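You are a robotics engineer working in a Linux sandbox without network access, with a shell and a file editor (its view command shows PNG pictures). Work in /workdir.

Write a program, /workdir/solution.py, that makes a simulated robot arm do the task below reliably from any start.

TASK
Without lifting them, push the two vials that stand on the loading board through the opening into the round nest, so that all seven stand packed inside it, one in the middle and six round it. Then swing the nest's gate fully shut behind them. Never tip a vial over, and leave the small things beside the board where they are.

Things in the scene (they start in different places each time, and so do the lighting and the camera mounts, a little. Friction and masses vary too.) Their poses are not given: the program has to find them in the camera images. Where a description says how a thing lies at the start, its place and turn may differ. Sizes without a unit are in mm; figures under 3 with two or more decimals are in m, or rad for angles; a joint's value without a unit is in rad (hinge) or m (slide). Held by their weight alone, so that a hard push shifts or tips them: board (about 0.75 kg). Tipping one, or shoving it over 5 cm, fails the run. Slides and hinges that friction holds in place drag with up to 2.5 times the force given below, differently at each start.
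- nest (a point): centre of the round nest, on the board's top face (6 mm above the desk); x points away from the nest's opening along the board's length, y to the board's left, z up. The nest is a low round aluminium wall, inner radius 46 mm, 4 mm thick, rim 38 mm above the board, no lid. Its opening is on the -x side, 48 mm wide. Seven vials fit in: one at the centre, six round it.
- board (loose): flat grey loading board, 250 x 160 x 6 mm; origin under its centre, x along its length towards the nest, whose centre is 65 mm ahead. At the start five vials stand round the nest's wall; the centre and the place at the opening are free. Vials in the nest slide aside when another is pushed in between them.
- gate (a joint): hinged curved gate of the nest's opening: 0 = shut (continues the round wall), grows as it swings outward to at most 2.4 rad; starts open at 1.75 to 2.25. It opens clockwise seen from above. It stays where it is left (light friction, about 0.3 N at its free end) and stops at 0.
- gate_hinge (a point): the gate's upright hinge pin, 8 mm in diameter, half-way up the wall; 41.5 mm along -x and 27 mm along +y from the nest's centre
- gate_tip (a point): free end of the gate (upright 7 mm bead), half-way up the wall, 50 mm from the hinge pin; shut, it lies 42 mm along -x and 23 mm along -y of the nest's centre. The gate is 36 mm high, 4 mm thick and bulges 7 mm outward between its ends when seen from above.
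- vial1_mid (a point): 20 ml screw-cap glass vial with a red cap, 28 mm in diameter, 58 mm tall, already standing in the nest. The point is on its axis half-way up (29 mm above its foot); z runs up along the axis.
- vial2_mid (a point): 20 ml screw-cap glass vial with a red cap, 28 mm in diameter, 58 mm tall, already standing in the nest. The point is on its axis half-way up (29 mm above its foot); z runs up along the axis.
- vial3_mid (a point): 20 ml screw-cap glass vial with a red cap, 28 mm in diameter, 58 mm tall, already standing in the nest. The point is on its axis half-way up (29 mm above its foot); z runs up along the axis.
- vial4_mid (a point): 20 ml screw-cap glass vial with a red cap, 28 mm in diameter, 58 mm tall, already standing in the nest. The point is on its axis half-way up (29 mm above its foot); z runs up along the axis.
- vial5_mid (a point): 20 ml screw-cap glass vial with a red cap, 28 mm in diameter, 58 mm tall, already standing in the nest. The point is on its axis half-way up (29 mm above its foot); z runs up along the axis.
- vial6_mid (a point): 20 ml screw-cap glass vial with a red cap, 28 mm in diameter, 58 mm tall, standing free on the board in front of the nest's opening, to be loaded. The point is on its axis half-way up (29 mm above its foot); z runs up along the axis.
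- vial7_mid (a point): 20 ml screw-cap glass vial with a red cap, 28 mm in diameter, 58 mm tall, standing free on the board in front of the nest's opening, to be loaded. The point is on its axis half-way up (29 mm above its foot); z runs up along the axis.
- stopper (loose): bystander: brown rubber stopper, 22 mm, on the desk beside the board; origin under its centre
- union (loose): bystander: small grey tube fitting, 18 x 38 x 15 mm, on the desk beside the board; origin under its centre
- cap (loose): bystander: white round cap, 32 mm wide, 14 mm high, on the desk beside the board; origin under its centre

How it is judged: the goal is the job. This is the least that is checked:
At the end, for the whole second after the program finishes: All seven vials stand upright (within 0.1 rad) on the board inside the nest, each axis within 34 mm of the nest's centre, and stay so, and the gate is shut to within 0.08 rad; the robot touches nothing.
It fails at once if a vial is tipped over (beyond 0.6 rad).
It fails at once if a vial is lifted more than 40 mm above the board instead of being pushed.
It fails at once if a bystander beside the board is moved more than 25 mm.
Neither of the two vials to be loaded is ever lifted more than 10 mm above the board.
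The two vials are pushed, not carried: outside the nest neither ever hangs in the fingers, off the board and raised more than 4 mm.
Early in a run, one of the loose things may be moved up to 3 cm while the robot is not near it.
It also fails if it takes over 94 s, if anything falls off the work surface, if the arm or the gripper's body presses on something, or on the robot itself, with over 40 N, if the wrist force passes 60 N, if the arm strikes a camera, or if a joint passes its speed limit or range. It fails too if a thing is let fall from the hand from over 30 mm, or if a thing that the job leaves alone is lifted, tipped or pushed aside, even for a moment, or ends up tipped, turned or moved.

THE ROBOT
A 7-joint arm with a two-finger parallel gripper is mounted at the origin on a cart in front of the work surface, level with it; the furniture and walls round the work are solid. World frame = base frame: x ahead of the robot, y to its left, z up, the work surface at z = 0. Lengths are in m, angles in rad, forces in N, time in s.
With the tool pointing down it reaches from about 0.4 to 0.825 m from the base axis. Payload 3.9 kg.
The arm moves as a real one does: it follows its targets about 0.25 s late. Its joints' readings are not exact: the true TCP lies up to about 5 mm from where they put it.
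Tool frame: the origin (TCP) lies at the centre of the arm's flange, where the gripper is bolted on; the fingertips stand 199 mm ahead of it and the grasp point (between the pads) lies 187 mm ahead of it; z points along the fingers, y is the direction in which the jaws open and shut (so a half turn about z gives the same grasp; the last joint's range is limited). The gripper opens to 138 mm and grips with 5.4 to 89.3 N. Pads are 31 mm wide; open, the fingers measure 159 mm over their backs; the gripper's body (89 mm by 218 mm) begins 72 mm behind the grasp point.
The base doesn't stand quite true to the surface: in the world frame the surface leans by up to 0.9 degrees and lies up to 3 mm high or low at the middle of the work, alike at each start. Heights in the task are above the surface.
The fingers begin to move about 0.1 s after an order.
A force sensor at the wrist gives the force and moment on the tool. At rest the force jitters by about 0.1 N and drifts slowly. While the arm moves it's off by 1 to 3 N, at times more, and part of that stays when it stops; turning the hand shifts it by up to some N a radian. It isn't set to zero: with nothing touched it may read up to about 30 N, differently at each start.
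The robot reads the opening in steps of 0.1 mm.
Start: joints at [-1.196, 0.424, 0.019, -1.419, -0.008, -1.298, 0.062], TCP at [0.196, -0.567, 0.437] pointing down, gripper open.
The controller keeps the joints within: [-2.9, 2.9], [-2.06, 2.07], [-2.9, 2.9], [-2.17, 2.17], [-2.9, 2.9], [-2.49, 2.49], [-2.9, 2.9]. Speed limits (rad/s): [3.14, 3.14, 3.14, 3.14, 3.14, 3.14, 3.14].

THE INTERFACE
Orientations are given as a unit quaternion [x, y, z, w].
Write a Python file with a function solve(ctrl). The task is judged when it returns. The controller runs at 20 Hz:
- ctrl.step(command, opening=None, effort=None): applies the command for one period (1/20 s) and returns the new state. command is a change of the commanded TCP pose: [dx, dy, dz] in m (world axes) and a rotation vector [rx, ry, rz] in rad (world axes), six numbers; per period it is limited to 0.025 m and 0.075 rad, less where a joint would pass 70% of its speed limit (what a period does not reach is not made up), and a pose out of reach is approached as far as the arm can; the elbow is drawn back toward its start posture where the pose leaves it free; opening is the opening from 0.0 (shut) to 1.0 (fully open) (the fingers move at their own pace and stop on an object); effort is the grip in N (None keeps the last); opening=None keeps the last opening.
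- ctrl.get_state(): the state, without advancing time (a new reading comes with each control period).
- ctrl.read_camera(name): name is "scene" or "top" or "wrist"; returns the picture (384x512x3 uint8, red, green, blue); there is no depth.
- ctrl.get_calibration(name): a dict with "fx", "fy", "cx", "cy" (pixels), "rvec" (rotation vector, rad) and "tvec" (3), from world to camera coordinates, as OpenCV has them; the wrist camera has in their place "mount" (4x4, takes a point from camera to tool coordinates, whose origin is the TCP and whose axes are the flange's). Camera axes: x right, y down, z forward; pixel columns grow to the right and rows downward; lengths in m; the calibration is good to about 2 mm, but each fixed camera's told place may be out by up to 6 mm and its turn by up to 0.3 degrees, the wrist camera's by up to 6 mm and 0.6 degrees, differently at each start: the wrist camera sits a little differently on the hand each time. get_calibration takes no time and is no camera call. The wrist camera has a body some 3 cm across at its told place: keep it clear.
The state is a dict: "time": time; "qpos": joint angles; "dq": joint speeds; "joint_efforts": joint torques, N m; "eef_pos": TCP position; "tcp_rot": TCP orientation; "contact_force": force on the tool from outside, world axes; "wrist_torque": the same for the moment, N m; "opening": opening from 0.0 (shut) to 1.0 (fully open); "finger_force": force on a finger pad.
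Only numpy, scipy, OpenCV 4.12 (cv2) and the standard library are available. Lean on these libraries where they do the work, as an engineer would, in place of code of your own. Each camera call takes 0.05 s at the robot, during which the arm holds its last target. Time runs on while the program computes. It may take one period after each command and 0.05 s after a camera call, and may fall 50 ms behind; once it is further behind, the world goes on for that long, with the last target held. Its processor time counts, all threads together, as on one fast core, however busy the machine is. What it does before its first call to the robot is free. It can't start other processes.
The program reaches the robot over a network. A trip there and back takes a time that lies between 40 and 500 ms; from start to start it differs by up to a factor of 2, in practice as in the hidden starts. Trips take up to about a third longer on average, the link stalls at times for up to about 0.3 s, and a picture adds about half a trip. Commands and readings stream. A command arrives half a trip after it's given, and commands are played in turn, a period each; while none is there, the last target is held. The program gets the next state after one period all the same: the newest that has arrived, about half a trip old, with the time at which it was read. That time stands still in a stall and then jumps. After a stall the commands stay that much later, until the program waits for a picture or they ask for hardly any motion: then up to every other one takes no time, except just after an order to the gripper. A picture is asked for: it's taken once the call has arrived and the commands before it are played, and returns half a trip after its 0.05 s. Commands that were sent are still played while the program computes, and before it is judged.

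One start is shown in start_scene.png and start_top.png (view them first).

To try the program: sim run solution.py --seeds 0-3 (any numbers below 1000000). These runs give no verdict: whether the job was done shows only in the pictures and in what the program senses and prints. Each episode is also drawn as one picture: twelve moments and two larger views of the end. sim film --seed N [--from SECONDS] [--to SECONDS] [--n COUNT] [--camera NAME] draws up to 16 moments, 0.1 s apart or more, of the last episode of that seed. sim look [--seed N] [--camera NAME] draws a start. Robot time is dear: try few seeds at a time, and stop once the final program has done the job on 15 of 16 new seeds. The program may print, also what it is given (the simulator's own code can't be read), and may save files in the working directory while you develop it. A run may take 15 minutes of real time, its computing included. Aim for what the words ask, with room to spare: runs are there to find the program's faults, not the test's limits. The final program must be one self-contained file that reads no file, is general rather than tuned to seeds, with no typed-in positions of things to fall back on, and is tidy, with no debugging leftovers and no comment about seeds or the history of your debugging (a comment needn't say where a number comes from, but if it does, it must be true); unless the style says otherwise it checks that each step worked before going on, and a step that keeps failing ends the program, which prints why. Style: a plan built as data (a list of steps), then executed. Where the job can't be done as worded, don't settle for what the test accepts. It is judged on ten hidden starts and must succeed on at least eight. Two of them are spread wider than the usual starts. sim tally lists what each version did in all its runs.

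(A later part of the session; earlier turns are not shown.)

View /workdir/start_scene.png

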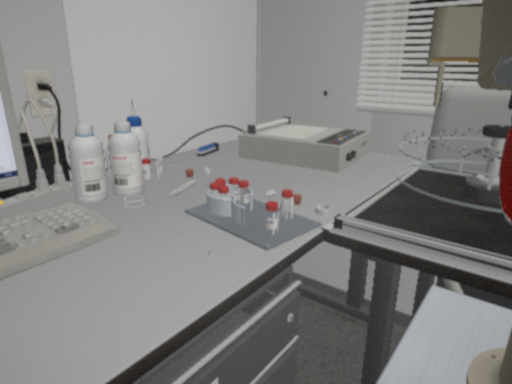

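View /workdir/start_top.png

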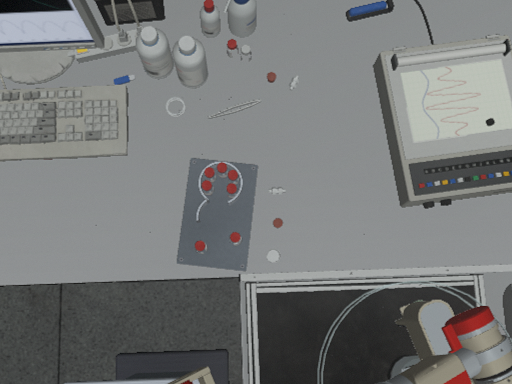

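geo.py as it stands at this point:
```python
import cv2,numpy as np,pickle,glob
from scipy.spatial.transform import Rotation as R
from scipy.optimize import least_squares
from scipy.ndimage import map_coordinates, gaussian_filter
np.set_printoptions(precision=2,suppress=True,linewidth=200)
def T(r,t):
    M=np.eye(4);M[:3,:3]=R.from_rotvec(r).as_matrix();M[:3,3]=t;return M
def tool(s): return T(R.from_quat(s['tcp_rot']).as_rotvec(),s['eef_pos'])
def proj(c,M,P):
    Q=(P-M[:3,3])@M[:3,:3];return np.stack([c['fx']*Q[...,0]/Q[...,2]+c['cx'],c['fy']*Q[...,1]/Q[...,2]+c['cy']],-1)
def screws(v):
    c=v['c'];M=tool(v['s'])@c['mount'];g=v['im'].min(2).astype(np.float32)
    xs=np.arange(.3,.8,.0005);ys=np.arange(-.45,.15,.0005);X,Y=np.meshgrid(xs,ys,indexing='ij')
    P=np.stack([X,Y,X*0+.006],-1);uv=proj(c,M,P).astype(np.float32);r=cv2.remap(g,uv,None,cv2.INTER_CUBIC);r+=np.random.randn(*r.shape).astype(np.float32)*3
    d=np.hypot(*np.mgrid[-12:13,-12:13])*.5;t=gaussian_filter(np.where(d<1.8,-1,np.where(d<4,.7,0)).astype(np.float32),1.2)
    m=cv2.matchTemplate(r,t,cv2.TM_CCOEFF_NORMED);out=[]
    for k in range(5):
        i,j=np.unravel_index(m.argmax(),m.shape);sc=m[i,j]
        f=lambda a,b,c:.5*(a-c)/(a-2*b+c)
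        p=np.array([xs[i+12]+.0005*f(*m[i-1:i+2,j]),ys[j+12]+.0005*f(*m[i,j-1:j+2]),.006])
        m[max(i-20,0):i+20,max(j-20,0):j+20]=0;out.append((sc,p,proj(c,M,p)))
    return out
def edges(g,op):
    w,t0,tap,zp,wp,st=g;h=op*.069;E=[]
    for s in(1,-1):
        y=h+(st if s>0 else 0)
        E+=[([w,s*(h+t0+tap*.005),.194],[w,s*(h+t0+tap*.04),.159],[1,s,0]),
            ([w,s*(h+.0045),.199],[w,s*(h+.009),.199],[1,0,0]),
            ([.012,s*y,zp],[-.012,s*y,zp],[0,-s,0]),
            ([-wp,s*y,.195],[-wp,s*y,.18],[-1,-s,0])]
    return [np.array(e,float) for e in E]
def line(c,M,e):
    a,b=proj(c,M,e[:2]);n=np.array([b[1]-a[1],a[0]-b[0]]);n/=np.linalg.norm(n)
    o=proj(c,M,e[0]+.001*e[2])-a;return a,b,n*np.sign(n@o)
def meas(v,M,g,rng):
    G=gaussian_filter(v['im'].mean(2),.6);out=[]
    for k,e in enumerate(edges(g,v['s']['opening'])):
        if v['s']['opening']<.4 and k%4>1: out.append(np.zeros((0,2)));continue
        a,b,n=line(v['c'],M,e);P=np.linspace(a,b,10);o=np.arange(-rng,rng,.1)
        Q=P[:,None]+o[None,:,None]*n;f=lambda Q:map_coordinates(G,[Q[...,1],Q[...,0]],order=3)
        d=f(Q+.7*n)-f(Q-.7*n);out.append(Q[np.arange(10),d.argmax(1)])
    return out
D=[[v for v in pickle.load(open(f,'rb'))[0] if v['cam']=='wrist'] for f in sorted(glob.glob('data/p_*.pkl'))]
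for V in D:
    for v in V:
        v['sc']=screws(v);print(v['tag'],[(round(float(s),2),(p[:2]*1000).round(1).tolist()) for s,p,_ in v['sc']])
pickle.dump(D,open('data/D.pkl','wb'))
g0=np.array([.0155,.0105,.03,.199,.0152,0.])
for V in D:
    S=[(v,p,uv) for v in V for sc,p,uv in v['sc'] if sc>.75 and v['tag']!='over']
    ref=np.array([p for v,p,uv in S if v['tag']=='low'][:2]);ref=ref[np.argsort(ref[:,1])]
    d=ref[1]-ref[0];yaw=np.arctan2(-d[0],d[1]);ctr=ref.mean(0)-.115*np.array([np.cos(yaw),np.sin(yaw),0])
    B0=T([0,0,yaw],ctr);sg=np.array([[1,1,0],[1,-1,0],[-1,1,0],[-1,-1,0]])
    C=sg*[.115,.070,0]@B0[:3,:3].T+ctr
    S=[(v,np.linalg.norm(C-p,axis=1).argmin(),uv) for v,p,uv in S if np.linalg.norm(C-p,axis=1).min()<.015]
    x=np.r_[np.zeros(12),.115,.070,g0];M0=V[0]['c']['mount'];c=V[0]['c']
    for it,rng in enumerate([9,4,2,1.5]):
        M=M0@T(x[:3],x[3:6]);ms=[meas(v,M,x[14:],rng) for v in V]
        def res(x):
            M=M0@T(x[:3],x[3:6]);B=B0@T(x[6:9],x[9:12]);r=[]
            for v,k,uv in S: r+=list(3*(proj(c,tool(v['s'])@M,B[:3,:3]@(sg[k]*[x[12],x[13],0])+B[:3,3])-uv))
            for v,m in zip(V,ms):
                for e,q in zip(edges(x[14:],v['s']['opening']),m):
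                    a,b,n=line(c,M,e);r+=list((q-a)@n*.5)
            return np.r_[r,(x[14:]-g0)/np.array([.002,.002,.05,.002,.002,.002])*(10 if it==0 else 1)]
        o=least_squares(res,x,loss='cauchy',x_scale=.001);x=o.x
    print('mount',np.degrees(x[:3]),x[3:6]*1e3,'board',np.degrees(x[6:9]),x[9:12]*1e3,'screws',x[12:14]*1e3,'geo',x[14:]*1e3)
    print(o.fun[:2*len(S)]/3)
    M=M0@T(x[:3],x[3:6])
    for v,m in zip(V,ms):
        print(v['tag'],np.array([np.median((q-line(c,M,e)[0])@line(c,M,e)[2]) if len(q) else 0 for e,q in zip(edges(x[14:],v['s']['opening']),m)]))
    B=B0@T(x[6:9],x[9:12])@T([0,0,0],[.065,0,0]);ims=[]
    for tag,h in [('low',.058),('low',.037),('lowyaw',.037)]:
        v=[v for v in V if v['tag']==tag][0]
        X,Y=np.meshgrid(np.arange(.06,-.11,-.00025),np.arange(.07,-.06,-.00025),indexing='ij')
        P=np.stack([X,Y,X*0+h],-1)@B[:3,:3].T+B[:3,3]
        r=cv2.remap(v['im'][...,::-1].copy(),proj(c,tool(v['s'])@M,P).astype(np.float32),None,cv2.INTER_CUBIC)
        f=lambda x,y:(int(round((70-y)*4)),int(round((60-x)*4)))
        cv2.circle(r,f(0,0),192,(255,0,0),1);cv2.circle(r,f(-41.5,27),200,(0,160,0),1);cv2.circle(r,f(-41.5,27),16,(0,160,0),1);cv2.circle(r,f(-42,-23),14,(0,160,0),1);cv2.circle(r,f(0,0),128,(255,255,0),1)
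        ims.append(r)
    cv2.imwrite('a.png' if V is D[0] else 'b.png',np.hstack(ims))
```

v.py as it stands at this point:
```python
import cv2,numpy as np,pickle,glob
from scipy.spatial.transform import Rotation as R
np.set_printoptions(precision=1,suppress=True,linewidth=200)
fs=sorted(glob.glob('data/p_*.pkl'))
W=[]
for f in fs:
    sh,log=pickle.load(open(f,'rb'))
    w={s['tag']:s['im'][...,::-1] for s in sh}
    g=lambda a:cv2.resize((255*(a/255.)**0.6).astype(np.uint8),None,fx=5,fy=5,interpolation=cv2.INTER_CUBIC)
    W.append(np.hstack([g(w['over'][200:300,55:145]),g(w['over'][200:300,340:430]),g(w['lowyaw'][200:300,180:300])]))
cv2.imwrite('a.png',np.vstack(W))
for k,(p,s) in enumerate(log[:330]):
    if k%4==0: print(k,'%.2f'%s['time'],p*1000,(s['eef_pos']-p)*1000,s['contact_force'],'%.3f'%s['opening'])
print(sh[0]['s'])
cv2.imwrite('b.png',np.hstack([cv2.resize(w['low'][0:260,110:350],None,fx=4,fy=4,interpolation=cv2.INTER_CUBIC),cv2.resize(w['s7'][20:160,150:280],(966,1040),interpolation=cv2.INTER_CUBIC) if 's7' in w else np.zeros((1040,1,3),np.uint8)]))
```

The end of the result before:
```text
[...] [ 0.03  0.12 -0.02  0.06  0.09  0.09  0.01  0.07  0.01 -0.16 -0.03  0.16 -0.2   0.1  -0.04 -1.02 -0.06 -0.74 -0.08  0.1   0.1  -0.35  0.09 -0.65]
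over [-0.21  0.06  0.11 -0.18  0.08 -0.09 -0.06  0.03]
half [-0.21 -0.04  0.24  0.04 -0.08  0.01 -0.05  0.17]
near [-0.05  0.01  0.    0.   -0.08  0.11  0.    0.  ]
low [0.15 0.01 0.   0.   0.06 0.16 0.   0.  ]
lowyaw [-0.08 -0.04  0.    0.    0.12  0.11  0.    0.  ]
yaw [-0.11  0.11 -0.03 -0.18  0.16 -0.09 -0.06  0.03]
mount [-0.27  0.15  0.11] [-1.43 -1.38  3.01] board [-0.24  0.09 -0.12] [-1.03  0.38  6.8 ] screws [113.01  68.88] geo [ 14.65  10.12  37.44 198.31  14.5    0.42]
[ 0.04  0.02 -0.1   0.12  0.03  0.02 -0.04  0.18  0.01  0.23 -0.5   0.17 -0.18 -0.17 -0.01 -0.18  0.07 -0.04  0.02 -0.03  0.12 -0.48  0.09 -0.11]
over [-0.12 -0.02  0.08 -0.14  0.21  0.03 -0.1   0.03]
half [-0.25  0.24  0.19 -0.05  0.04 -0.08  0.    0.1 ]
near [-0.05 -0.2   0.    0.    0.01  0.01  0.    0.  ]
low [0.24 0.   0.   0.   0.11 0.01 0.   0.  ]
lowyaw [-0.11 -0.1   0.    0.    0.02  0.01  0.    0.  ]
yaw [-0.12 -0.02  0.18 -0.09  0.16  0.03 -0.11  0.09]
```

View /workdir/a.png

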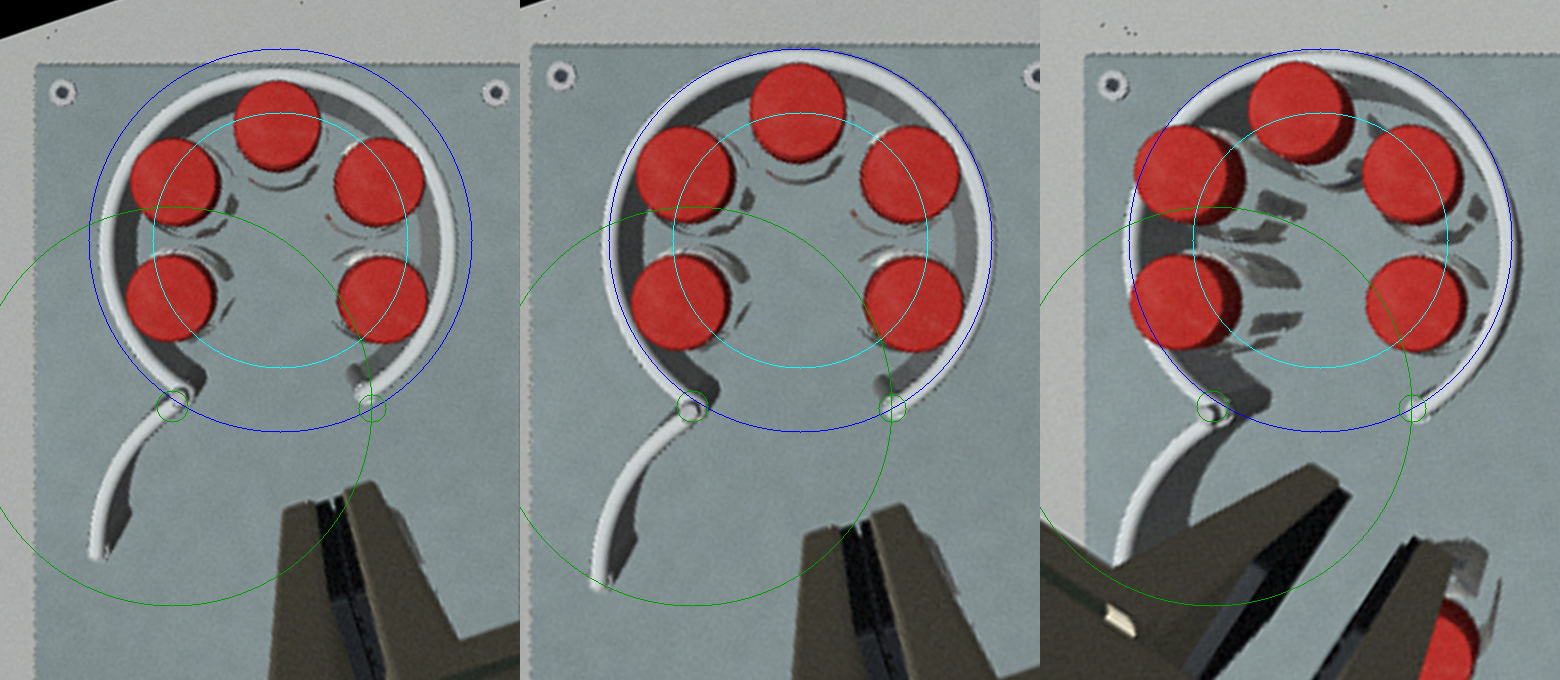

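```bash
cd /workdir; cat >> geo.py <<'E'
    def samp(v,P,ch=None):
        im=v['im'].astype(float);g=im.min(2) if ch is None else im[...,0]-im[...,1]
        uv=proj(c,tool(v['s'])@M,P@B[:3,:3].T+B[:3,3]);return map_coordinates(g,[uv[...,1],uv[...,0]],order=3)
    for v in V[1:]:
        out=[]
        o=np.arange(-.006,.006,.0001)
        for s in (1,-1):
            X,Y=np.meshgrid(np.linspace(-.04,.035,40),s*(.08+o));p=samp(v,np.stack([X,Y,0*X],-1)).mean(1);out.append(s*(80+1e3*o[np.gradient(p).argmax()]))
        Y,X=np.meshgrid(np.r_[np.linspace(.035,.06,20),-np.linspace(.035,.06,20)],.06+o);p=samp(v,np.stack([X,Y,0*X],-1)).mean(1);out.append(60+1e3*o[np.gradient(p).argmax()])
        a=np.radians(np.linspace(-135,135,60));rr=np.arange(.043,.053,.0001)
        A,Rr=np.meshgrid(a,rr,indexing='ij');p=gaussian_filter(samp(v,np.stack([Rr*np.cos(A),Rr*np.sin(A),A*0+.037],-1)),(0,8));r=rr[p.argmax(1)]
        f=least_squares(lambda q:(q[0]*np.cos(a)+q[1]*np.sin(a)+q[2]-r*1e3),[0,0,48],loss='cauchy',f_scale=.3).x
        print(v['tag'],np.array(out),'ring',f)
E
python3 geo.py | tail -n +13 | grep -E "ring|mount"
```

```text
mount [-0.34 -0.2  -0.29] [-1.52 -5.09 -1.39] board [0.17 0.35 0.24] [3.44 3.52 4.2 ] screws [113.36  69.55] geo [ 14.52  10.13  36.15 198.35  14.63   0.41]
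half [ 78.8 -78.9  58. ] ring [-1.52  1.25 47.46]
near [ 78.8 -78.9  58. ] ring [-1.55  1.23 47.45]
low [ 78.4 -78.6  57.9] ring [-1.39  1.19 47.37]
lowyaw [ 78.  -78.9  57.1] ring [-2.25  1.03 47.39]
yaw [ 79.  -78.6  57.5] ring [-1.93  1.28 47.42]
mount [-0.28  0.16  0.11] [-1.44 -1.42  3.01] board [-0.25  0.07 -0.13] [-1.05  0.39  6.71] screws [113.04  68.89] geo [ 14.67  10.12  37.49 198.32  14.48   0.43]
half [ 77.9 -78.5  57.4] ring [-1.18  0.08 47.  ]
near [ 77.9 -78.4  57.5] ring [-1.14  0.09 47.  ]
low [ 77.2 -78.2  57.4] ring [-0.92 -0.14 46.8 ]
lowyaw [ 77.3 -78.7  56.6] ring [-1.77 -0.38 46.96]
yaw [ 78.1 -78.   57.1] ring [-1.38  0.35 46.91]
```

```bash
cd /workdir; cat > geo2.py <<'E'
src=open('geo.py').read()
exec(src[:src.index("D=[[v for")])
D=pickle.load(open('data/D.pkl','rb'))
K=np.zeros(4)
def proj(c,M,P):
    Q=(P-M[:3,3])@M[:3,:3];q=Q[...,:2]/Q[...,2:];q=q*(1+K[1]*(q*q).sum(-1,keepdims=True))
    return q*c['fx']*(1+K[0])+[c['cx']+K[2]*319,c['cy']+K[3]*319]
g0=np.array([.0146,.0101,.037,.1983,.0145,0.0004])
for free in ([0,0,0,0],[1,0,0,0],[0,1,0,0],[1,1,0,0],[1,1,1,1]):
  print(free)
  for V in D:
    K[:]=0
    S=[(v,p,uv) for v in V for sc,p,uv in v['sc'] if sc>.75 and v['tag']!='over']
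    ref=np.array([p for v,p,uv in S if v['tag']=='low'][:2]);ref=ref[np.argsort(ref[:,1])]
    d=ref[1]-ref[0];yaw=np.arctan2(-d[0],d[1]);ctr=ref.mean(0)-.115*np.array([np.cos(yaw),np.sin(yaw),0])
    B0=T([0,0,yaw],ctr);sg=np.array([[1,1,0],[1,-1,0],[-1,1,0],[-1,-1,0]])
    C=sg*[.115,.07,0]@B0[:3,:3].T+ctr
    S=[(v,np.linalg.norm(C-p,axis=1).argmin(),uv) for v,p,uv in S if np.linalg.norm(C-p,axis=1).min()<.015]
    x=np.r_[np.zeros(16),g0];M0=V[0]['c']['mount'];c=V[0]['c']
    for it,rng in enumerate([9,4,2]):
        M=M0@T(x[:3],x[3:6]);ms=[meas(v,M,x[16:],rng) for v in V]
        def res(x):
            K[:]=x[12:16]*free
            M=M0@T(x[:3],x[3:6]);B=B0@T(x[6:9],x[9:12]);r=[]
            for v,k,uv in S: r+=list(3*(proj(c,tool(v['s'])@M,B[:3,:3]@(sg[k]*[.115,.07,0])+B[:3,3])-uv))
            for v,m in zip(V,ms):
                for e,q in zip(edges(x[16:],v['s']['opening']),m):
                    a,b,n=line(c,M,e);r+=list((q-a)@n*.5)
            return np.r_[r,x[12:16]*10,(x[16:]-g0)/np.array([.002,.002,.05,.002,.002,.002])*(10 if it==0 else 1)]
        o=least_squares(res,x,loss='cauchy',x_scale=.001);x=o.x
    print(' mount',np.degrees(x[:3]),x[3:6]*1e3,'board',np.degrees(x[6:9]),x[9:12]*1e3,'K%',K*100,'geo',x[16:]*1e3,'cost %.1f rms %.2f'%(o.cost,o.fun[:2*len(S)].std()/3))
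E
python3 geo2.py
```

```text
[0, 0, 0, 0]
 mount [-0.27 -0.11 -0.3 ] [-1.8  -5.03 -1.95] board [-0.27 -0.43  0.16] [2.61 3.82 1.37] K% [ 0. -0.  0.  0.] geo [ 14.66  10.14  39.3  197.91  14.39   0.44] cost 10.9 rms 0.36
 mount [-0.1   0.17  0.1 ] [-1.51 -1.45  2.53] board [-0.44 -0.13 -0.14] [-0.91  0.63  2.35] K% [ 0.  0. -0. -0.] geo [ 15.27  10.17  35.65 198.04  13.84   0.43] cost 6.2 rms 0.20
[1, 0, 0, 0]
 mount [-0.23 -0.11 -0.3 ] [-1.82 -4.86 -2.55] board [-0.24 -0.51  0.17] [2.6  3.79 1.  ] K% [ 0.32 -0.   -0.    0.  ] geo [ 14.61  10.14  39.1  197.93  14.43   0.44] cost 10.9 rms 0.36
 mount [-0.13  0.17  0.1 ] [-1.5  -1.56  2.9 ] board [-0.4  -0.11 -0.14] [-0.92  0.62  2.52] K% [-0.2  0.   0.  -0. ] geo [ 15.29  10.18  35.66 198.04  13.82   0.43] cost 6.2 rms 0.20
[0, 1, 0, 0]
 mount [-0.21 -0.17 -0.29] [-1.6  -4.93 -3.31] board [-0.66 -0.27  0.16] [2.62 3.94 0.79] K% [-0.    3.42  0.    0.  ] geo [ 14.68  10.27  37.58 197.66  14.32   0.5 ] cost 10.9 rms 0.34
 mount [-0.04  0.16  0.11] [-1.43 -1.27  1.05] board [-0.74  0.02 -0.14] [-1.04  0.58  1.31] K% [-0.    3.74  0.   -0.  ] geo [ 15.23  10.26  35.61 197.9   13.89   0.59] cost 5.6 rms 0.18
[1, 1, 0, 0]
 mount [-0.19 -0.17 -0.29] [-1.61 -4.82 -3.62] board [-0.63 -0.32  0.16] [2.61 3.93 0.57] K% [ 0.19  3.34 -0.    0.  ] geo [ 14.65  10.26  37.44 197.69  14.36   0.5 ] cost 10.9 rms 0.34
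 mount [0.   0.16 0.11] [-1.41 -1.11  0.43] board [-0.79 -0.02 -0.14] [-1.05  0.6   0.98] K% [ 0.3   3.95 -0.    0.  ] geo [ 15.2   10.26  35.62 197.9   13.92   0.59] cost 5.5 rms 0.18
[1, 1, 1, 1]
 mount [-0.11 -0.44 -0.3 ] [-1.74 -4.89 -4.12] board [-0.45 -0.31  0.14] [2.66 3.87 0.34] K% [ 0.15  4.92 -0.58 -0.13] geo [ 14.71  10.31  37.14 197.54  14.27   0.49] cost 10.9 rms 0.32
 mount [ 0.   -0.03  0.11] [-1.58 -1.42  0.53] board [-0.66  0.07 -0.16] [-0.99  0.48  1.05] K% [ 0.01  5.05 -0.46 -0.09] geo [ 15.33  10.32  35.1  197.79  13.78   0.62] cost 5.3 rms 0.18
```

```bash
cd /workdir; cat > solution.py <<'E'
"""Push two vials into the round nest, then swing its gate shut.

The top camera finds the board roughly. The wrist camera, calibrated against
the fingertips and the board's corner screws, measures everything else.
The fingers, slightly parted, form a notch that centres a vial while pushing it
from behind, low down; the vial is never gripped. PLAN lists the steps.

Units are m, rad, N and s. The nest frame has its origin at the nest's centre on
the board's top face, x away from the opening and z up. A hand pose is
(x, y, height, heading) of the point between the fingertips in that frame.
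"""
from collections import namedtuple
from functools import partial
from itertools import permutations, product

import cv2
import numpy as np
from scipy.ndimage import gaussian_filter, map_coordinates, maximum_filter
from scipy.optimize import least_squares
from scipy.spatial.transform import Rotation

# The things.
BOARD_THICKNESS = 0.006
SCREWS = np.array([[0.05, 0.07, 0], [0.05, -0.07, 0], [-0.18, 0.07, 0], [-0.18, -0.07, 0]])
VIAL_COUNT, VIAL_RADIUS, VIAL_HEIGHT, CAP_RADIUS = 7, 0.014, 0.058, 0.0108
RING_RADIUS = 0.031                # of the circle of vials along the wall
INSIDE_RADIUS = 0.0335             # a vial's axis within this is in the nest
WALL_RADIUS, WALL_HALF, WALL_END, RIM_HEIGHT = 0.048, 0.002, np.radians(147), 0.037
HINGE, PIN_RADIUS = np.array([-0.0415, 0.027]), 0.004
SHUT_TIP, GATE_BULGE = np.array([-0.042, -0.023]), 0.007
SHUT_ANGLE = 0.04
VIAL_SIDE_LIMIT = 0.066            # a vial is kept wholly on the board
HAND_SIDE_LIMIT = 0.100            # bystanders lie further out

# The hand.
PERIOD = 0.05
FINGER_REACH, FULL_GAP = 0.199, 0.138
FINGER_HALF_WIDTH, FINGER_THICKNESS = 0.0155, 0.0115
NOTCH_GAP = 0.013
NOTCH_LEAD = FINGER_HALF_WIDTH + np.sqrt(VIAL_RADIUS ** 2 - (NOTCH_GAP / 2) ** 2)

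# The motions.
BOARD_VIEW = (-0.110, 0.0, 0.185, 0.0)
NEST_VIEW = (-0.077, 0.0, 0.085, 0.0)
HOVER_HEIGHT, PUSH_HEIGHT, GATE_HEIGHT = 0.074, 0.008, 0.020
STANDOFF = 0.006                   # gap to a thing on coming down and on leaving
FIRST_GOAL, LAST_GOAL = -0.016, -0.0295    # the last vial drives the first to the middle
GATE_LEVER, GATE_PRESS = 0.052, 0.0007
FORCE_LIMIT = 15.0
Pace = namedtuple("Pace", "speed turn_rate")
TRAVEL, LOWER = Pace(0.22, 0.9), Pace(0.07, 0.5)
PUSH, INSERT = Pace(0.045, 0.55), Pace(0.022, 0.3)


class StepFailed(Exception):
    """An attempt at a step did not work; the message says why."""


# ---------------------------------------------------------------- geometry

def rigid(rotvec=(0, 0, 0), shift=(0, 0, 0)):
    frame = np.eye(4)
    frame[:3, :3] = Rotation.from_rotvec(rotvec).as_matrix()
    frame[:3, 3] = shift
    return frame


def transform(frame, points):
    return points @ frame[:3, :3].T + frame[:3, 3]


def level_frame(xy, yaw):
    """A nest frame at the board's nominal height."""
    return rigid((0, 0, yaw), (*xy, BOARD_THICKNESS))


def unit(angle):
    return np.stack([np.cos(angle), np.sin(angle)], axis=-1)


def azimuth(vector):
    return np.arctan2(vector[..., 1], vector[..., 0])


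def length(vector):
    return np.linalg.norm(vector, axis=-1)


def at_height(xy, height):
    return np.concatenate([xy, np.full(xy.shape[:-1] + (1,), height)], axis=-1)


def gate_line(angle, along, outward=0.0):
    """Points of the gate, `along` it from hinge (0) to tip (1), `outward` of its midline."""
    chord = SHUT_TIP - HINGE
    direction = azimuth(chord) - np.asarray(angle)[..., None]
    bulge = 4 * GATE_BULGE * along * (1 - along) + outward
    return (HINGE + (along * length(chord))[..., None] * unit(direction)
            + bulge[..., None] * unit(direction - np.pi / 2))


def finger_distance(xy, heading, gap, points):
    """Least distance from the fingers' footprint, at each pose, to any of the points."""
    offset = points - xy[..., None, :]
    cos, sin = np.cos(heading)[..., None], np.sin(heading)[..., None]
    ahead = np.abs(offset[..., 0] * cos + offset[..., 1] * sin) - FINGER_HALF_WIDTH
    aside = np.abs(offset[..., 1] * cos - offset[..., 0] * sin) - FINGER_THICKNESS - gap / 2
    return np.hypot(ahead.clip(0), aside.clip(0)).min(axis=-1)


# ------------------------------------------------------------------ vision

class View:
    """A picture and where it was taken: the camera sits at `mount` on `carrier`."""

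    def __init__(self, image, calibration, carrier, mount, gap=None):
        self.image = image.astype(np.float32)
        self.focal = np.array([calibration["fx"], calibration["fy"]])
        self.centre = np.array([calibration["cx"], calibration["cy"]])
        self.carrier, self.mount, self.gap = carrier, mount, gap

    def project(self, frame, points):
        seen = transform(np.linalg.inv(self.carrier @ self.mount) @ frame, points)
        return seen[..., :2] / seen[..., 2:] * self.focal + self.centre

    def sample(self, channel, frame, xy, height):
        """Values of an image channel at a 2-D array of points on a plane of `frame`."""
        pixels = self.project(frame, at_height(xy, height)).astype(np.float32)
        return cv2.remap(channel, pixels, None, cv2.INTER_LINEAR)

    def position(self, frame):
        return (np.linalg.inv(frame) @ self.carrier @ self.mount)[:3, 3]


def grid(x_range, y_range, pitch):
    return np.stack(np.meshgrid(np.arange(*x_range, pitch), np.arange(*y_range, pitch),
                                indexing="ij"), axis=-1)


def peaks(score, least, spacing):
    """Indices of the local maxima above `least`, best first, `spacing` cells apart."""
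    found = np.argwhere((score == maximum_filter(score, 5)) & (score > least))
    kept = []
    for cell in found[np.argsort(-score[tuple(found.T)])]:
        if all(length(cell - other) >= spacing for other in kept):
            kept.append(cell)
    return np.array(kept, int).reshape(-1, 2)


def find_caps(view, frame, x_range=(-0.22, 0.07), y_range=(-0.11, 0.11)):
    """Places in `frame` of the red caps that stand at a vial's height."""
    red, green = view.image[..., 0], view.image[..., 1]
    redness = np.where(red > 1.6 * green, red - green, 0)
    pitch = 0.001
    plane = grid(x_range, y_range, pitch)
    patch = view.sample(redness, frame, plane, VIAL_HEIGHT)
    disc = cv2.getStructuringElement(cv2.MORPH_ELLIPSE, (21, 21)).astype(np.float32)
    score = cv2.filter2D(patch, -1, disc / disc.sum())
    cells = peaks(score, max(30, 0.6 * score.max()), 1.5 * VIAL_RADIUS / pitch)
    return np.array([fit_cap(view, redness, frame, plane[i, j]) for i, j in cells]).reshape(-1, 2)


def fit_cap(view, redness, frame, rough):
    """Fit a circle to the cap's far edge; the near edge merges with the cap's side."""
    rays = unit(azimuth(rough - view.position(frame)[:2]) + np.linspace(-1.9, 1.9, 25))
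    radii = np.arange(0.003, 0.017, 0.0001)
    profile = view.sample(redness, frame, rough + rays[:, None] * radii[:, None], VIAL_HEIGHT)
    beyond = profile < 0.7 * np.median(profile[:, :20])
    edge = rough + rays * radii[beyond.argmax(axis=1), None]
    return least_squares(lambda centre: length(edge - centre) - CAP_RADIUS, rough,
                         loss="cauchy", f_scale=0.0005, x_scale=0.001).x


def rough_nest_frame(view):
    """Find five caps on a ring; the widest gap between them is the opening."""
    caps = find_caps(view, level_frame((0, 0), 0), (0.3, 0.9), (-0.5, 0.4))
    if len(caps) < 5:
        raise StepFailed("the top camera shows too few vials")
    centres = (caps[:, None] + RING_RADIUS * unit(np.linspace(0, 2 * np.pi, 90))).reshape(-1, 2)
    misfit = np.abs(length(caps - centres[:, None]) - RING_RADIUS)
    best = np.sort(misfit, axis=1)[:, :5].sum(axis=1).argmin()
    ring = np.argsort(misfit[best])[:5]
    if misfit[best, ring].max() > 0.008:
        raise StepFailed("the top camera shows no ring of vials")
    angles = np.sort(azimuth(caps[ring] - centres[best]))
    gaps = np.diff(angles, append=angles[0] + 2 * np.pi)
    return level_frame(centres[best], angles[gaps.argmax()] + gaps.max() / 2 - np.pi)


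def find_screws(view, frame):
    """Places in `frame` of screw heads: bright rings with dark centres."""
    pitch = 0.0005
    plane = grid((-0.23, 0.10), (-0.14, 0.14), pitch)
    patch = view.sample(view.image.min(axis=2), frame, plane, 0.0)
    radius = np.hypot(*np.mgrid[-12:13, -12:13]) * pitch
    head = np.select([radius < 0.0018, radius < 0.004], [-1.0, 0.7]).astype(np.float32)
    match = cv2.matchTemplate(patch, gaussian_filter(head, 1.2), cv2.TM_CCOEFF_NORMED)
    spread = cv2.blur(patch ** 2, (25, 25)) - cv2.blur(patch, (25, 25)) ** 2
    score = np.pad(match, 12) * (spread > 9)
    screws = []
    for i, j in peaks(score, 0.6, 20)[:12]:
        near = np.s_[i - 3:i + 4, j - 3:j + 4]
        weight = (score[near] - 0.75 * score[i, j]).clip(0)
        screws.append(np.average(plane[near].reshape(-1, 2), axis=0, weights=weight.ravel()))
    return np.array(screws).reshape(-1, 2)


def match_screws(view, frame):
    """Identify the screws, starting from the pair beyond the nest.

    Returns the corrected nest frame, the screws' places in it and their pixels.
    """
    screws, caps = find_screws(view, frame), find_caps(view, frame)
    for left, right in permutations(screws, 2):
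        if abs(length(left - right) - length(SCREWS[0] - SCREWS[1])) > 0.008:
            continue
        yaw = azimuth(left - right) - np.pi / 2
        centre = (left + right) / 2 - SCREWS[0, 0] * unit(yaw)
        if np.sum(length(caps - centre) < WALL_RADIUS) < 5:
            continue
        correction = rigid((0, 0, yaw), (*centre, 0))
        distance = length(transform(correction, SCREWS)[:, None, :2] - screws)
        seen = distance.min(axis=1) < 0.012
        pixels = view.project(frame, at_height(screws[distance.argmin(axis=1)[seen]], 0.0))
        return frame @ correction, SCREWS[seen], pixels
    raise StepFailed("the wrist camera does not find the board's screws")


def finger_edges(gap):
    """Outline of the open fingers in the tool frame: (end, end, outward direction) each."""
    edges = []
    for side in (1, -1):
        pad = side * (gap / 2 + 0.0002 * (1 + side))
        y = side * (gap / 2 + np.array([0.0045, 0.009, 0.0103, 0.0116]))
        edges += [[(0.015, y[0], 0.199), (0.015, y[1], 0.199), (1, 0, 0)],
                  [(0.015, y[2], 0.194), (0.015, y[3], 0.159), (1, side, 0)],
                  [(0.012, pad, 0.198), (-0.012, pad, 0.198), (0, -side, 0)],
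                  [(-0.0142, pad, 0.195), (-0.0142, pad, 0.180), (-1, -side, 0)]]
    return np.array(edges)


def finger_outline(view):
    """Where the finger edges should be in the picture: pixels and outward normals."""
    edges = finger_edges(view.gap)
    start, end, outside = (view.project(view.carrier, points) for points in
                           (edges[:, 0], edges[:, 1], edges[:, 0] + 0.001 * edges[:, 2]))
    normal = unit(azimuth(end - start) + np.pi / 2)
    normal *= np.sign(np.sum(normal * (outside - start), axis=1, keepdims=True))
    return np.linspace(start, end, 8, axis=1).reshape(-1, 2), normal.repeat(8, axis=0)


def find_finger_outline(view):
    """Where the finger edges are: shift the outline as a whole, then each pixel on its own."""
    shade = gaussian_filter(view.image.mean(axis=2), 0.6)
    pixels, normals = finger_outline(view)

    def contrast(at):
        outer, inner = (map_coordinates(shade, np.moveaxis(at + d * normals, -1, 0)[::-1], order=1)
                        for d in (0.8, -0.8))
        return outer - inner

    shifts = grid((-18, 19), (-18, 19), 1.0).reshape(-1, 1, 2)
    score = contrast(pixels + shifts).clip(0, 40).mean(axis=1)
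    nearby = pixels + shifts[score.argmax()] + np.arange(-6, 6, 0.1)[:, None, None] * normals
    strength = gaussian_filter(contrast(nearby), (3, 0))
    return nearby[strength.argmax(axis=0), np.arange(len(pixels))]


def calibrate_mount(views, frame):
    """Fit the wrist camera's mount and the nest frame to the screws and fingers in the views."""
    told = views[0].mount
    matches = [match_screws(view, frame) for view in views]
    outlines = [find_finger_outline(view) for view in views]
    frame = matches[-1][0]
    spread = np.repeat([0.006, 0.004, 0.008, 0.05], 3)
    spread[8] = 0.1

    def errors(x):
        screws, fingers = [], []
        for view, (_, places, pixels), outline in zip(views, matches, outlines):
            view.mount = told @ rigid(x[0:3], x[3:6])
            screws.append((view.project(frame @ rigid(x[6:9], x[9:12]), places) - pixels).ravel())
            expected, normals = finger_outline(view)
            fingers.append(np.sum((outline - expected) * normals, axis=1))
        return np.concatenate(screws), np.concatenate(fingers)

    def residual(x):
        screws, fingers = errors(x)
        return np.concatenate([screws / 0.4, fingers / 1.0, x / spread])

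    x = least_squares(residual, np.zeros(12), loss="soft_l1", x_scale=0.001, ftol=1e-4).x
    screws, fingers = errors(x)
    if np.abs(screws).max() > 1.5:
        raise StepFailed("the views of the board disagree")
    if np.median(np.abs(fingers)) > 0.7:
        raise StepFailed("the fingers' outline does not fit")
    return views[0].mount, frame @ rigid(x[6:9], x[9:12])


def track_board(view, frame):
    """The nest frame, slid and turned in its plane to fit the screws in the view."""
    frame, places, pixels = match_screws(view, frame)

    def moved(x):
        return frame @ rigid((0, 0, x[2]), (x[0], x[1], 0))

    return moved(least_squares(lambda x: (view.project(moved(x), places) - pixels).ravel(),
                               np.zeros(3), x_scale=0.001).x)


def find_gate(view, frame):
    """The gate angle at which its top edge best lies along a bright ridge."""
    angles, along = np.arange(-0.15, 2.5, 0.005), np.linspace(0.3, 0.95, 25)
    shade = gaussian_filter(view.image.min(axis=2), 0.7)
    inner, middle, outer = (view.sample(shade, frame, gate_line(angles, along, d), RIM_HEIGHT)
                            for d in (-0.003, 0.0, 0.003))
    ridge = (middle - np.maximum(inner, outer)).mean(axis=1)
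    if ridge.max() < 8:
        raise StepFailed("the wrist camera does not find the gate")
    return angles[ridge.argmax()]


# ------------------------------------------------------------------- paths

def vial_routes(start, goal, samples=30):
    """Candidate routes for a vial: a curve onto the nest's axis, then straight in."""
    t = np.linspace(0, 1, samples)[:, None]
    bezier = np.hstack([(1 - t) ** 3, 3 * t * (1 - t) ** 2, 3 * t * t * (1 - t), t ** 3])
    routes = [np.linspace(start, goal, samples + 8)]
    for heading, lead_out, lead_in, entry_x in product(
            np.radians(np.arange(-100, 101, 10)), (0.15, 0.4, 0.8), (0.15, 0.4, 0.8), (-0.075, -0.055)):
        entry = np.array([entry_x, 0.0])
        span = length(entry - start)
        knots = [start, start + lead_out * span * unit(heading), entry - (lead_in * span, 0), entry]
        routes.append(np.vstack([bezier @ knots, np.linspace(entry, goal, 9)[1:]]))
    return np.array(routes)


def best_push(start, goal, others, gate_angle):
    """The roomiest, simplest push: (cost, hand places, headings). Its cost is inf if blocked."""
    routes = vial_routes(start, goal)
    heading = np.unwrap(azimuth(np.gradient(routes, axis=1)))
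    hand = routes - NOTCH_LEAD * unit(heading)
    hand[:, 0] -= STANDOFF * unit(heading[:, 0])
    wall = WALL_RADIUS * unit(np.outer((1, -1), np.linspace(1.6, WALL_END, 6)).ravel())
    obstacles = [(wall, PIN_RADIUS), (gate_line(gate_angle, np.linspace(0, 1, 8)), PIN_RADIUS)]
    obstacles += [(other[None], VIAL_RADIUS) for other in others]
    room = [np.minimum(finger_distance(hand, heading, NOTCH_GAP, points),
                       length(routes[:, :, None] - points).min(axis=2) - VIAL_RADIUS) - radius
            for points, radius in obstacles]
    room.append(HAND_SIDE_LIMIT - np.abs(hand[..., 1]) - FINGER_HALF_WIDTH * np.abs(np.sin(heading))
                - (FINGER_THICKNESS + NOTCH_GAP / 2) * np.abs(np.cos(heading)))
    room = np.min(room, axis=2)
    turns = np.abs(np.diff(heading))
    cost = (np.sum((1 - room / 0.010).clip(0) ** 2, axis=0) + 0.06 * turns.sum(axis=1)
            + 0.2 * turns.max(axis=1) + length(np.diff(routes, axis=1)).sum(axis=1))
    blocked = ((room.min(axis=0) < 0.001) | (np.abs(heading).max(axis=1) > 1.8)
               | (turns.max(axis=1) > 0.5)
               | (np.abs(routes[..., 1]).max(axis=1) > max(VIAL_SIDE_LIMIT, abs(start[1]))))
    cost[blocked] = np.inf
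    best = cost.argmin()
    return cost[best], hand[best], heading[best]


def gate_sweep(gate_angle, press):
    """Hand places on an arc about the hinge, from just behind the gate to `press` past shut."""
    arc = HINGE + GATE_LEVER * unit(np.arange(1.3, 4.5, 0.005))

    def first_within(gap, angle):
        face = gate_line(angle, np.linspace(0, 1, 60), WALL_HALF)
        return np.argmax(finger_distance(arc, np.zeros(len(arc)), 0.0, face) < gap)

    sweep = arc[first_within(STANDOFF, gate_angle):first_within(0.0002, 0.0) + 1]
    return np.vstack([sweep, sweep[-1] + (press, 0)])


def hand_poses(xy, height, heading):
    xy = np.atleast_2d(xy)
    return np.column_stack([at_height(xy, height), np.broadcast_to(heading, len(xy))])


# --------------------------------------------------------------------- arm

class Arm:
    """Streams smooth motions and takes pictures with the arm at rest."""

    def __init__(self, ctrl):
        self.ctrl = ctrl
        self.mount = ctrl.get_calibration("wrist")["mount"]
        self.target = self.tool()

    def tool(self):
        state = self.ctrl.get_state()
        return rigid(Rotation.from_quat(state["tcp_rot"]).as_rotvec(), state["eef_pos"])

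    def pose(self, frame):
        """The commanded hand pose in `frame`."""
        tool = np.linalg.inv(frame) @ self.target
        return np.append(transform(tool, np.array([0, 0, FINGER_REACH])), azimuth(tool[:2, 0]))

    def follow(self, frame, poses, pace, gap=None, guarded=False):
        """Move through the hand poses in `frame`; if guarded, stop at a hard contact."""
        path = np.vstack([self.pose(frame), poses])
        legs = np.diff(path, axis=0)
        times = np.maximum(length(legs[:, :3]) / pace.speed, np.abs(legs[:, 3]) / pace.turn_rate)
        times = np.append(0, np.cumsum(times + 1e-6))
        clock = np.linspace(0, times[-1], int(np.ceil(times[-1] / PERIOD)) + 1)
        ease = 7
        samples = np.column_stack([np.convolve(np.pad(np.interp(clock, times, column), ease - 1, "edge"),
                                               np.ones(ease) / ease, "valid") for column in path.T])
        resting_force = self.ctrl.get_state()["contact_force"]
        pointing_down = rigid((np.pi, 0, 0), (0, 0, FINGER_REACH))
        for *tip, heading in samples[1:]:
            state = self.step_to(frame @ rigid((0, 0, heading), tip) @ pointing_down, gap)
            if guarded and length(state["contact_force"] - resting_force) > FORCE_LIMIT:
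                self.step_to(self.tool(), gap)
                raise StepFailed("the fingers met a hard resistance")

    def step_to(self, target, gap):
        shift = target[:3, 3] - self.target[:3, 3]
        turn = Rotation.from_matrix(target[:3, :3] @ self.target[:3, :3].T).as_rotvec()
        share = 1 / max(1, length(shift) / 0.024, length(turn) / 0.07)
        self.target[:3, :3] = Rotation.from_rotvec(share * turn).as_matrix() @ self.target[:3, :3]
        self.target[:3, 3] += share * shift
        return self.ctrl.step(share * np.append(shift, turn), None if gap is None else gap / FULL_GAP)

    def pause(self, seconds):
        for _ in range(round(seconds / PERIOD)):
            self.ctrl.step(np.zeros(6))

    def look(self):
        """A wrist picture taken at rest, where the readings also show the true target."""
        self.pause(0.55)
        for _ in range(6):
            image = self.ctrl.read_camera("wrist")
            state = self.ctrl.get_state()
            if np.abs(state["dq"]).max() < 0.015:
                self.target = self.tool()
                return View(image, self.ctrl.get_calibration("wrist"), self.tool(), self.mount,
                            state["opening"] * FULL_GAP)
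        raise StepFailed("the arm does not come to rest")

    def look_from_top(self):
        calibration = self.ctrl.get_calibration("top")
        return View(self.ctrl.read_camera("top"), calibration, np.eye(4),
                    np.linalg.inv(rigid(calibration["rvec"], calibration["tvec"])))


# ------------------------------------------------------------------- steps

class Job:
    """What is known of the scene, with the actions and checks that PLAN is made of."""

    def __init__(self, ctrl):
        self.arm = Arm(ctrl)
        self.frame = self.vials = self.gate_angle = None
        self.gate_press = GATE_PRESS

    def view_from(self, pose):
        self.arm.follow(self.frame, [pose], TRAVEL, FULL_GAP)
        return self.arm.look()

    def measure(self, view):
        self.frame = track_board(view, self.frame)
        self.vials = find_caps(view, self.frame)
        self.gate_angle = find_gate(view, self.frame)
        if len(self.vials) != VIAL_COUNT:
            raise StepFailed(f"{len(self.vials)} standing vials are in view, not {VIAL_COUNT}")

    def outside(self):
        return self.vials[length(self.vials) > INSIDE_RADIUS]

    def stroke(self, legs, back_off):
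        """Come down onto the first pose, follow the (poses, pace) legs, back off and rise."""
        try:
            self.arm.follow(self.frame, legs[0][0][:1], LOWER, guarded=True)
            self.arm.pause(0.2)
            for poses, pace in legs:
                self.arm.follow(self.frame, poses, pace, guarded=True)
            self.arm.pause(0.4)
        finally:
            pose = self.arm.pose(self.frame)
            clear = pose[:2] - back_off * unit(pose[3])
            self.arm.follow(self.frame, hand_poses(clear, pose[2], pose[3]), PUSH)
            self.arm.follow(self.frame, hand_poses(clear, HOVER_HEIGHT, pose[3]), Pace(0.1, 0.5))

    def find_board(self):
        self.frame = rough_nest_frame(self.arm.look_from_top())

    def calibrate(self):
        wide = self.view_from(BOARD_VIEW)
        self.frame = match_screws(wide, self.frame)[0]
        self.arm.mount, self.frame = calibrate_mount([wide, self.view_from(NEST_VIEW)], self.frame)
        self.measure(wide)

    def load_vial(self):
        outside = self.outside()
        goal = np.array([LAST_GOAL if len(outside) == 1 else FIRST_GOAL, 0.0])
        pushes = [best_push(vial, goal, np.delete(outside, i, axis=0), self.gate_angle) + (vial,)
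                  for i, vial in enumerate(outside)]
        cost, hand, heading, vial = min(pushes, key=lambda push: push[0])
        if np.isinf(cost):
            raise StepFailed("no vial has a clear way to the opening")
        self.arm.follow(self.frame, hand_poses(hand[0], HOVER_HEIGHT, heading[0]), TRAVEL, NOTCH_GAP)
        caps = find_caps(self.arm.look(), self.frame)
        moved = length(caps[:, None] - self.vials).min(axis=1) > 0.006
        if moved.any() or not np.any(length(caps - vial) < 0.004):
            raise StepFailed("the vials are no longer where they were seen")
        poses = hand_poses(hand, PUSH_HEIGHT, heading)
        entering = max(1, np.argmax(hand[:, 0] + NOTCH_LEAD > -0.056))
        self.stroke([(poses[:entering], PUSH), (poses[entering:], INSERT)], 2 * STANDOFF)

    def check_loaded(self, count):
        self.measure(self.view_from(BOARD_VIEW))
        inside = VIAL_COUNT - len(self.outside())
        if inside < count:
            raise StepFailed(f"{inside} vials are in the nest, not {count}")

    def shut_gate(self):
        poses = hand_poses(gate_sweep(self.gate_angle, self.gate_press), GATE_HEIGHT, 0.0)
        self.gate_press += GATE_PRESS
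        self.arm.follow(self.frame, hand_poses(poses[0, :2], HOVER_HEIGHT, 0.0), TRAVEL, 0.0)
        self.arm.pause(0.4)
        closing = max(1, len(poses) - 50)
        self.stroke([(poses[:closing], PUSH), (poses[closing:], INSERT)], STANDOFF)

    def check_shut(self):
        self.measure(self.view_from(NEST_VIEW))
        if self.gate_angle > SHUT_ANGLE:
            raise StepFailed(f"the gate is still open by {self.gate_angle:.2f} rad")
        if len(self.outside()):
            raise StepFailed("a vial is outside the nest")


# An action raises StepFailed if it cannot go on; the check then judges the result.
Step = namedtuple("Step", "name action check tries")
PLAN = [
    Step("find the board", Job.find_board, None, 3),
    Step("calibrate the wrist camera", Job.calibrate, None, 3),
    Step("load the first vial", Job.load_vial, partial(Job.check_loaded, count=6), 3),
    Step("load the second vial", Job.load_vial, partial(Job.check_loaded, count=7), 3),
    Step("shut the gate", Job.shut_gate, Job.check_shut, 3),
]


def attempt(job, step):
    """Try a step once. Returns whether it worked, as judged by its check if it has one."""
    for part in filter(None, (step.action, step.check)):
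        try:
            part(job)
            worked = True
        except StepFailed as reason:
            print(f"{step.name}: {reason}")
            worked = False
    return worked


def solve(ctrl):
    cv2.setNumThreads(1)
    job = Job(ctrl)
    for step in PLAN:
        if not any(attempt(job, step) for _ in range(step.tries)):
            print(f"Stopped: could not {step.name} in {step.tries} tries.")
            return
    print(f"Done: seven vials in the nest, the furthest {1000 * length(job.vials).max():.1f} mm "
          f"from its centre; gate at {job.gate_angle:.3f} rad.")
E
cat > off.py <<'E'
import pickle,glob,time,numpy as np
from solution import *
np.set_printoptions(precision=2,suppress=True,linewidth=200)
for f in sorted(glob.glob('data/p_*.pkl')):
    sh={s['tag']:s for s in pickle.load(open(f,'rb'))[0]}
    t=sh['top'];t0=time.time()
    fr=rough_nest_frame(View(t['im'],t['c'],np.eye(4),np.linalg.inv(rigid(t['c']['rvec'],t['c']['tvec']))));print(fr[:3,3]*1e3,azimuth(fr[:2,0]),time.time()-t0)
    mk=lambda v:View(v['im'],v['c'],rigid(Rotation.from_quat(v['s']['tcp_rot']).as_rotvec(),v['s']['eef_pos']),v['c']['mount'],v['s']['opening']*.138)
    t0=time.time();M,fr=calibrate_mount([mk(sh['half']),mk(sh['yaw'])],fr);d=np.linalg.inv(sh['half']['c']['mount'])@M
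    print(fr[:3,3]*1e3,azimuth(fr[:2,0]),np.degrees(Rotation.from_matrix(d[:3,:3]).as_rotvec()),d[:3,3]*1e3,time.time()-t0)
    for k in ['half','low','lowyaw','yaw']:
        v=mk(sh[k]);v.mount=M;t0=time.time();f2=track_board(v,fr);c=find_caps(v,f2);print(k,(f2-fr)[:2,3]*1e3,find_gate(v,f2),(c[np.argsort(c[:,1])]*1e3).round(1).tolist(),time.time()-t0)
rng=np.random.default_rng(0);bad=0;t0=time.time()
for i in range(150):
    while 1:
        p=rng.uniform([-.172,-.06],[-.085,.06],(2,2));g=rng.uniform(1.75,2.25)
        if length(p[0]-p[1])>.036 and length(p[:,None]-gate_line(g,np.linspace(0,1,8))).min()>.022:break
    c=[best_push(p[i],np.array([-.016,0]),p[1-i][None],g)[0] for i in (0,1)];j=1-np.argmin(c)
    c2=best_push(p[j],np.array([-.0295,0]),[],g)[0]
    if max(min(c),c2)>1.5: print(p.ravel()*1e3,round(g,2),np.array(c),c2)
print((time.time()-t0)/450)
for g in (2.4,2.25,1.75,.1):
    s=gate_sweep(g,.0007);print(s[0]*1e3,s[-1]*1e3,len(s),finger_distance(s,np.zeros(len(s)),0,.05*unit(np.linspace(0,WALL_END,50))).min())
E
python3 off.py
```

```text
[ 607.53 -138.24    6.  ] -0.33131225152943516 0.14641118049621582
[ 604.77 -137.08    7.24] -0.32165412831393764 [-0.21 -0.03 -0.28] [-2.06 -5.17 -1.91] 0.26903700828552246
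half [ 0.14 -0.08] 2.070000000000002 [[-95.8, -29.5], [-13.6, -26.6], [16.5, -25.8], [31.0, 0.6], [16.5, 26.8], [-13.4, 27.9]] 0.11578249931335449
low [ 0.02 -0.06] 2.070000000000002 [[-13.5, -26.6], [16.6, -25.7], [31.0, 0.6], [16.5, 26.8], [-13.2, 28.0]] 0.10461091995239258
lowyaw [-1.04  0.48] 2.070000000000002 [[-13.3, -27.3], [16.8, -26.3], [31.3, -0.0], [16.7, 26.3], [-13.0, 27.3]] 0.11644697189331055
yaw [-0.16  0.02] 2.065000000000002 [[-95.5, -29.2], [-13.6, -26.3], [16.4, -25.4], [30.8, 0.8], [-159.2, 24.1], [16.3, 27.2], [-13.5, 28.2]] 0.12859177589416504
[ 583.67 -199.15    6.  ] 0.07476085494216234 0.1049797534942627
[ 586.64 -191.84    8.13] 0.07000739544827012 [-0.06  0.25  0.13] [-1.71 -1.05  2.55] 0.23442387580871582
half [ 0.15 -0.03] 1.8000000000000018 [[-13.0, -27.5], [16.5, -25.6], [-103.7, -16.2], [30.9, 0.6], [15.8, 26.3], [-13.6, 28.0]] 0.12214493751525879
low [ 0.07 -0.08] 1.7950000000000017 [[-12.8, -27.5], [16.6, -25.6], [31.0, 0.6], [15.8, 26.2], [-13.5, 28.0]] 0.10708093643188477
Traceback (most recent call last):
  File "/workdir/off.py", line 12, in <module>
    v=mk(sh[k]);v.mount=M;t0=time.time();f2=track_board(v,fr);c=find_caps(v,f2);print(k,(f2-fr)[:2,3]*1e3,find_gate(v,f2),(c[np.argsort(c[:,1])]*1e3).round(1).tolist(),time.time()-t0)
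                                                                                                          ~~~~~~~~~^^^^^^
  File "/workdir/solution.py", line 319, in find_gate
    raise StepFailed("the wrist camera does not find the gate")
solution.StepFailed: the wrist camera does not find the gate
```

```bash
cd /workdir; sed -i "s/'lowyaw',//" off.py; python3 off.py | tail -n +6
cat > dev.py <<'E'
import sys
src=open('solution.py').read()
src+='''

# ---- development wrapper
import pickle, time as _t
_solve=solve
class _Spy:
    def __init__(s,c): s.c=c; s.log=[]; s.shots=[]
    def __getattr__(s,n): return getattr(s.c,n)
    def step(s,*a):
        r=s.c.step(*a); s.log.append(r); return r
    def read_camera(s,n):
        im=s.c.read_camera(n); s.shots.append(dict(cam=n,im=im,c=s.c.get_calibration(n),s=s.c.get_state())); return im
_m=Job.measure
def _measure(self,view):
    old=self.frame
    try: _m(self,view)
    finally:
        d=np.linalg.inv(old)@self.frame
        print("t=%.1f shift"%self.arm.ctrl.get_state()["time"],(d[:2,3]*1e3).round(1),"gate %.3f"%self.gate_angle,"r",np.sort(length(self.vials)*1e3).round(1),"out",(self.outside()*1e3).round().tolist())
Job.measure=_measure
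_s=Job.stroke
def _stroke(self,legs,b):
    c=self.arm.ctrl;n=len(c.log)
    try: _s(self,legs,b)
    finally:
        F=np.array([r["contact_force"] for r in c.log[n:]]);F-=F[0]
        print("  stroke from",(legs[0][0][0]*[1e3,1e3,1e3,57.3]).round(),"max dF",np.abs(F).max(0).round(1))
Job.stroke=_stroke
_c=Job.calibrate
def _cal(self):
    _c(self);print("  nest",(self.frame[:3,3]*1e3).round(1),"yaw %.0f"%np.degrees(azimuth(self.frame[:2,0])),"tilt",np.degrees(self.frame[:2,2]).round(2))
    if TOUCH:
        for xy in [(-.075,-.05),(-.215,0.0)]:
            a=self.arm;a.follow(self.frame,[(*xy,.08,0)],TRAVEL,0.0);a.look()
Job.calibrate=_cal
TOUCH=False
def solve(ctrl):
    s=_Spy(ctrl)
    try: _solve(s)
    finally:
        print("pictures",len(s.shots))
        pickle.dump((s.shots,s.log),open("data/r_%d.pkl"%int(_t.time()*1000),"wb"))
'''
open('devrun.py','w').write(src.replace('''    Step("find the board"''','''    Step("find the board"''').replace('PLAN = [','def _plan(): return [').replace('for step in PLAN','for step in _plan()'))
E
python3 dev.py
```

```text
[ 583.67 -199.15    6.  ] 0.07476085494216234 0.09955263137817383
[ 586.64 -191.84    8.13] 0.07000739544827012 [-0.06  0.25  0.13] [-1.71 -1.05  2.55] 0.22101068496704102
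half [ 0.15 -0.03] 1.8000000000000018 [[-13.0, -27.5], [16.5, -25.6], [-103.7, -16.2], [30.9, 0.6], [15.8, 26.3], [-13.6, 28.0]] 0.11696839332580566
low [ 0.07 -0.08] 1.7950000000000017 [[-12.8, -27.5], [16.6, -25.6], [31.0, 0.6], [15.8, 26.2], [-13.5, 28.0]] 0.11055779457092285
yaw [-0.14 -0.03] 1.7950000000000017 [[-12.7, -27.3], [16.5, -25.1], [-103.5, -15.9], [30.9, 1.0], [-150.9, 11.4], [15.7, 26.6], [-13.6, 28.2]] 0.11302709579467773
[-138.62   59.67  -86.67   22.27] 2.08 [inf inf] 1.1660850385762587
[-110.87   53.26 -160.97   43.77] 1.78 [ inf 0.83] inf
[-143.47  -38.95 -113.29  -16.46] 1.91 [inf inf] 0.6854530553841416
[ -98.82   -1.62 -130.59  -29.01] 1.83 [inf inf] 0.7203805787146087
[-105.69   13.7  -143.8    26.07] 1.99 [inf inf] 0.7177600021133774
[-143.13  -30.52 -108.89   -2.89] 1.82 [inf inf] 0.6629231033118296
[-142.91  -11.33  -96.38   -7.4 ] 2.19 [inf inf] 0.659246331092279
[-127.1     2.03  -94.66  -15.99] 2.17 [inf inf] 0.681390057183035
[-87.88  17.35 -92.91 -24.46] 1.96 [inf inf] 0.6965501066622856
[-142.22   18.64  -90.63   22.18] 1.93 [inf inf] inf
[-142.69  -19.09 -100.26   -5.48] 2.22 [inf inf] 0.6577331561106828
0.03809220102098253
[-46.91  78.72] [-64.69 -19.19] 514 0.024219588276812944
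[-57.32  76.53] [-64.69 -19.19] 473 0.027323003048178904
[-82.69  58.74] [-64.69 -19.19] 352 0.032149526397670325
[-74.9  -12.86] [-64.69 -19.19] 46 0.03350172061181329
```

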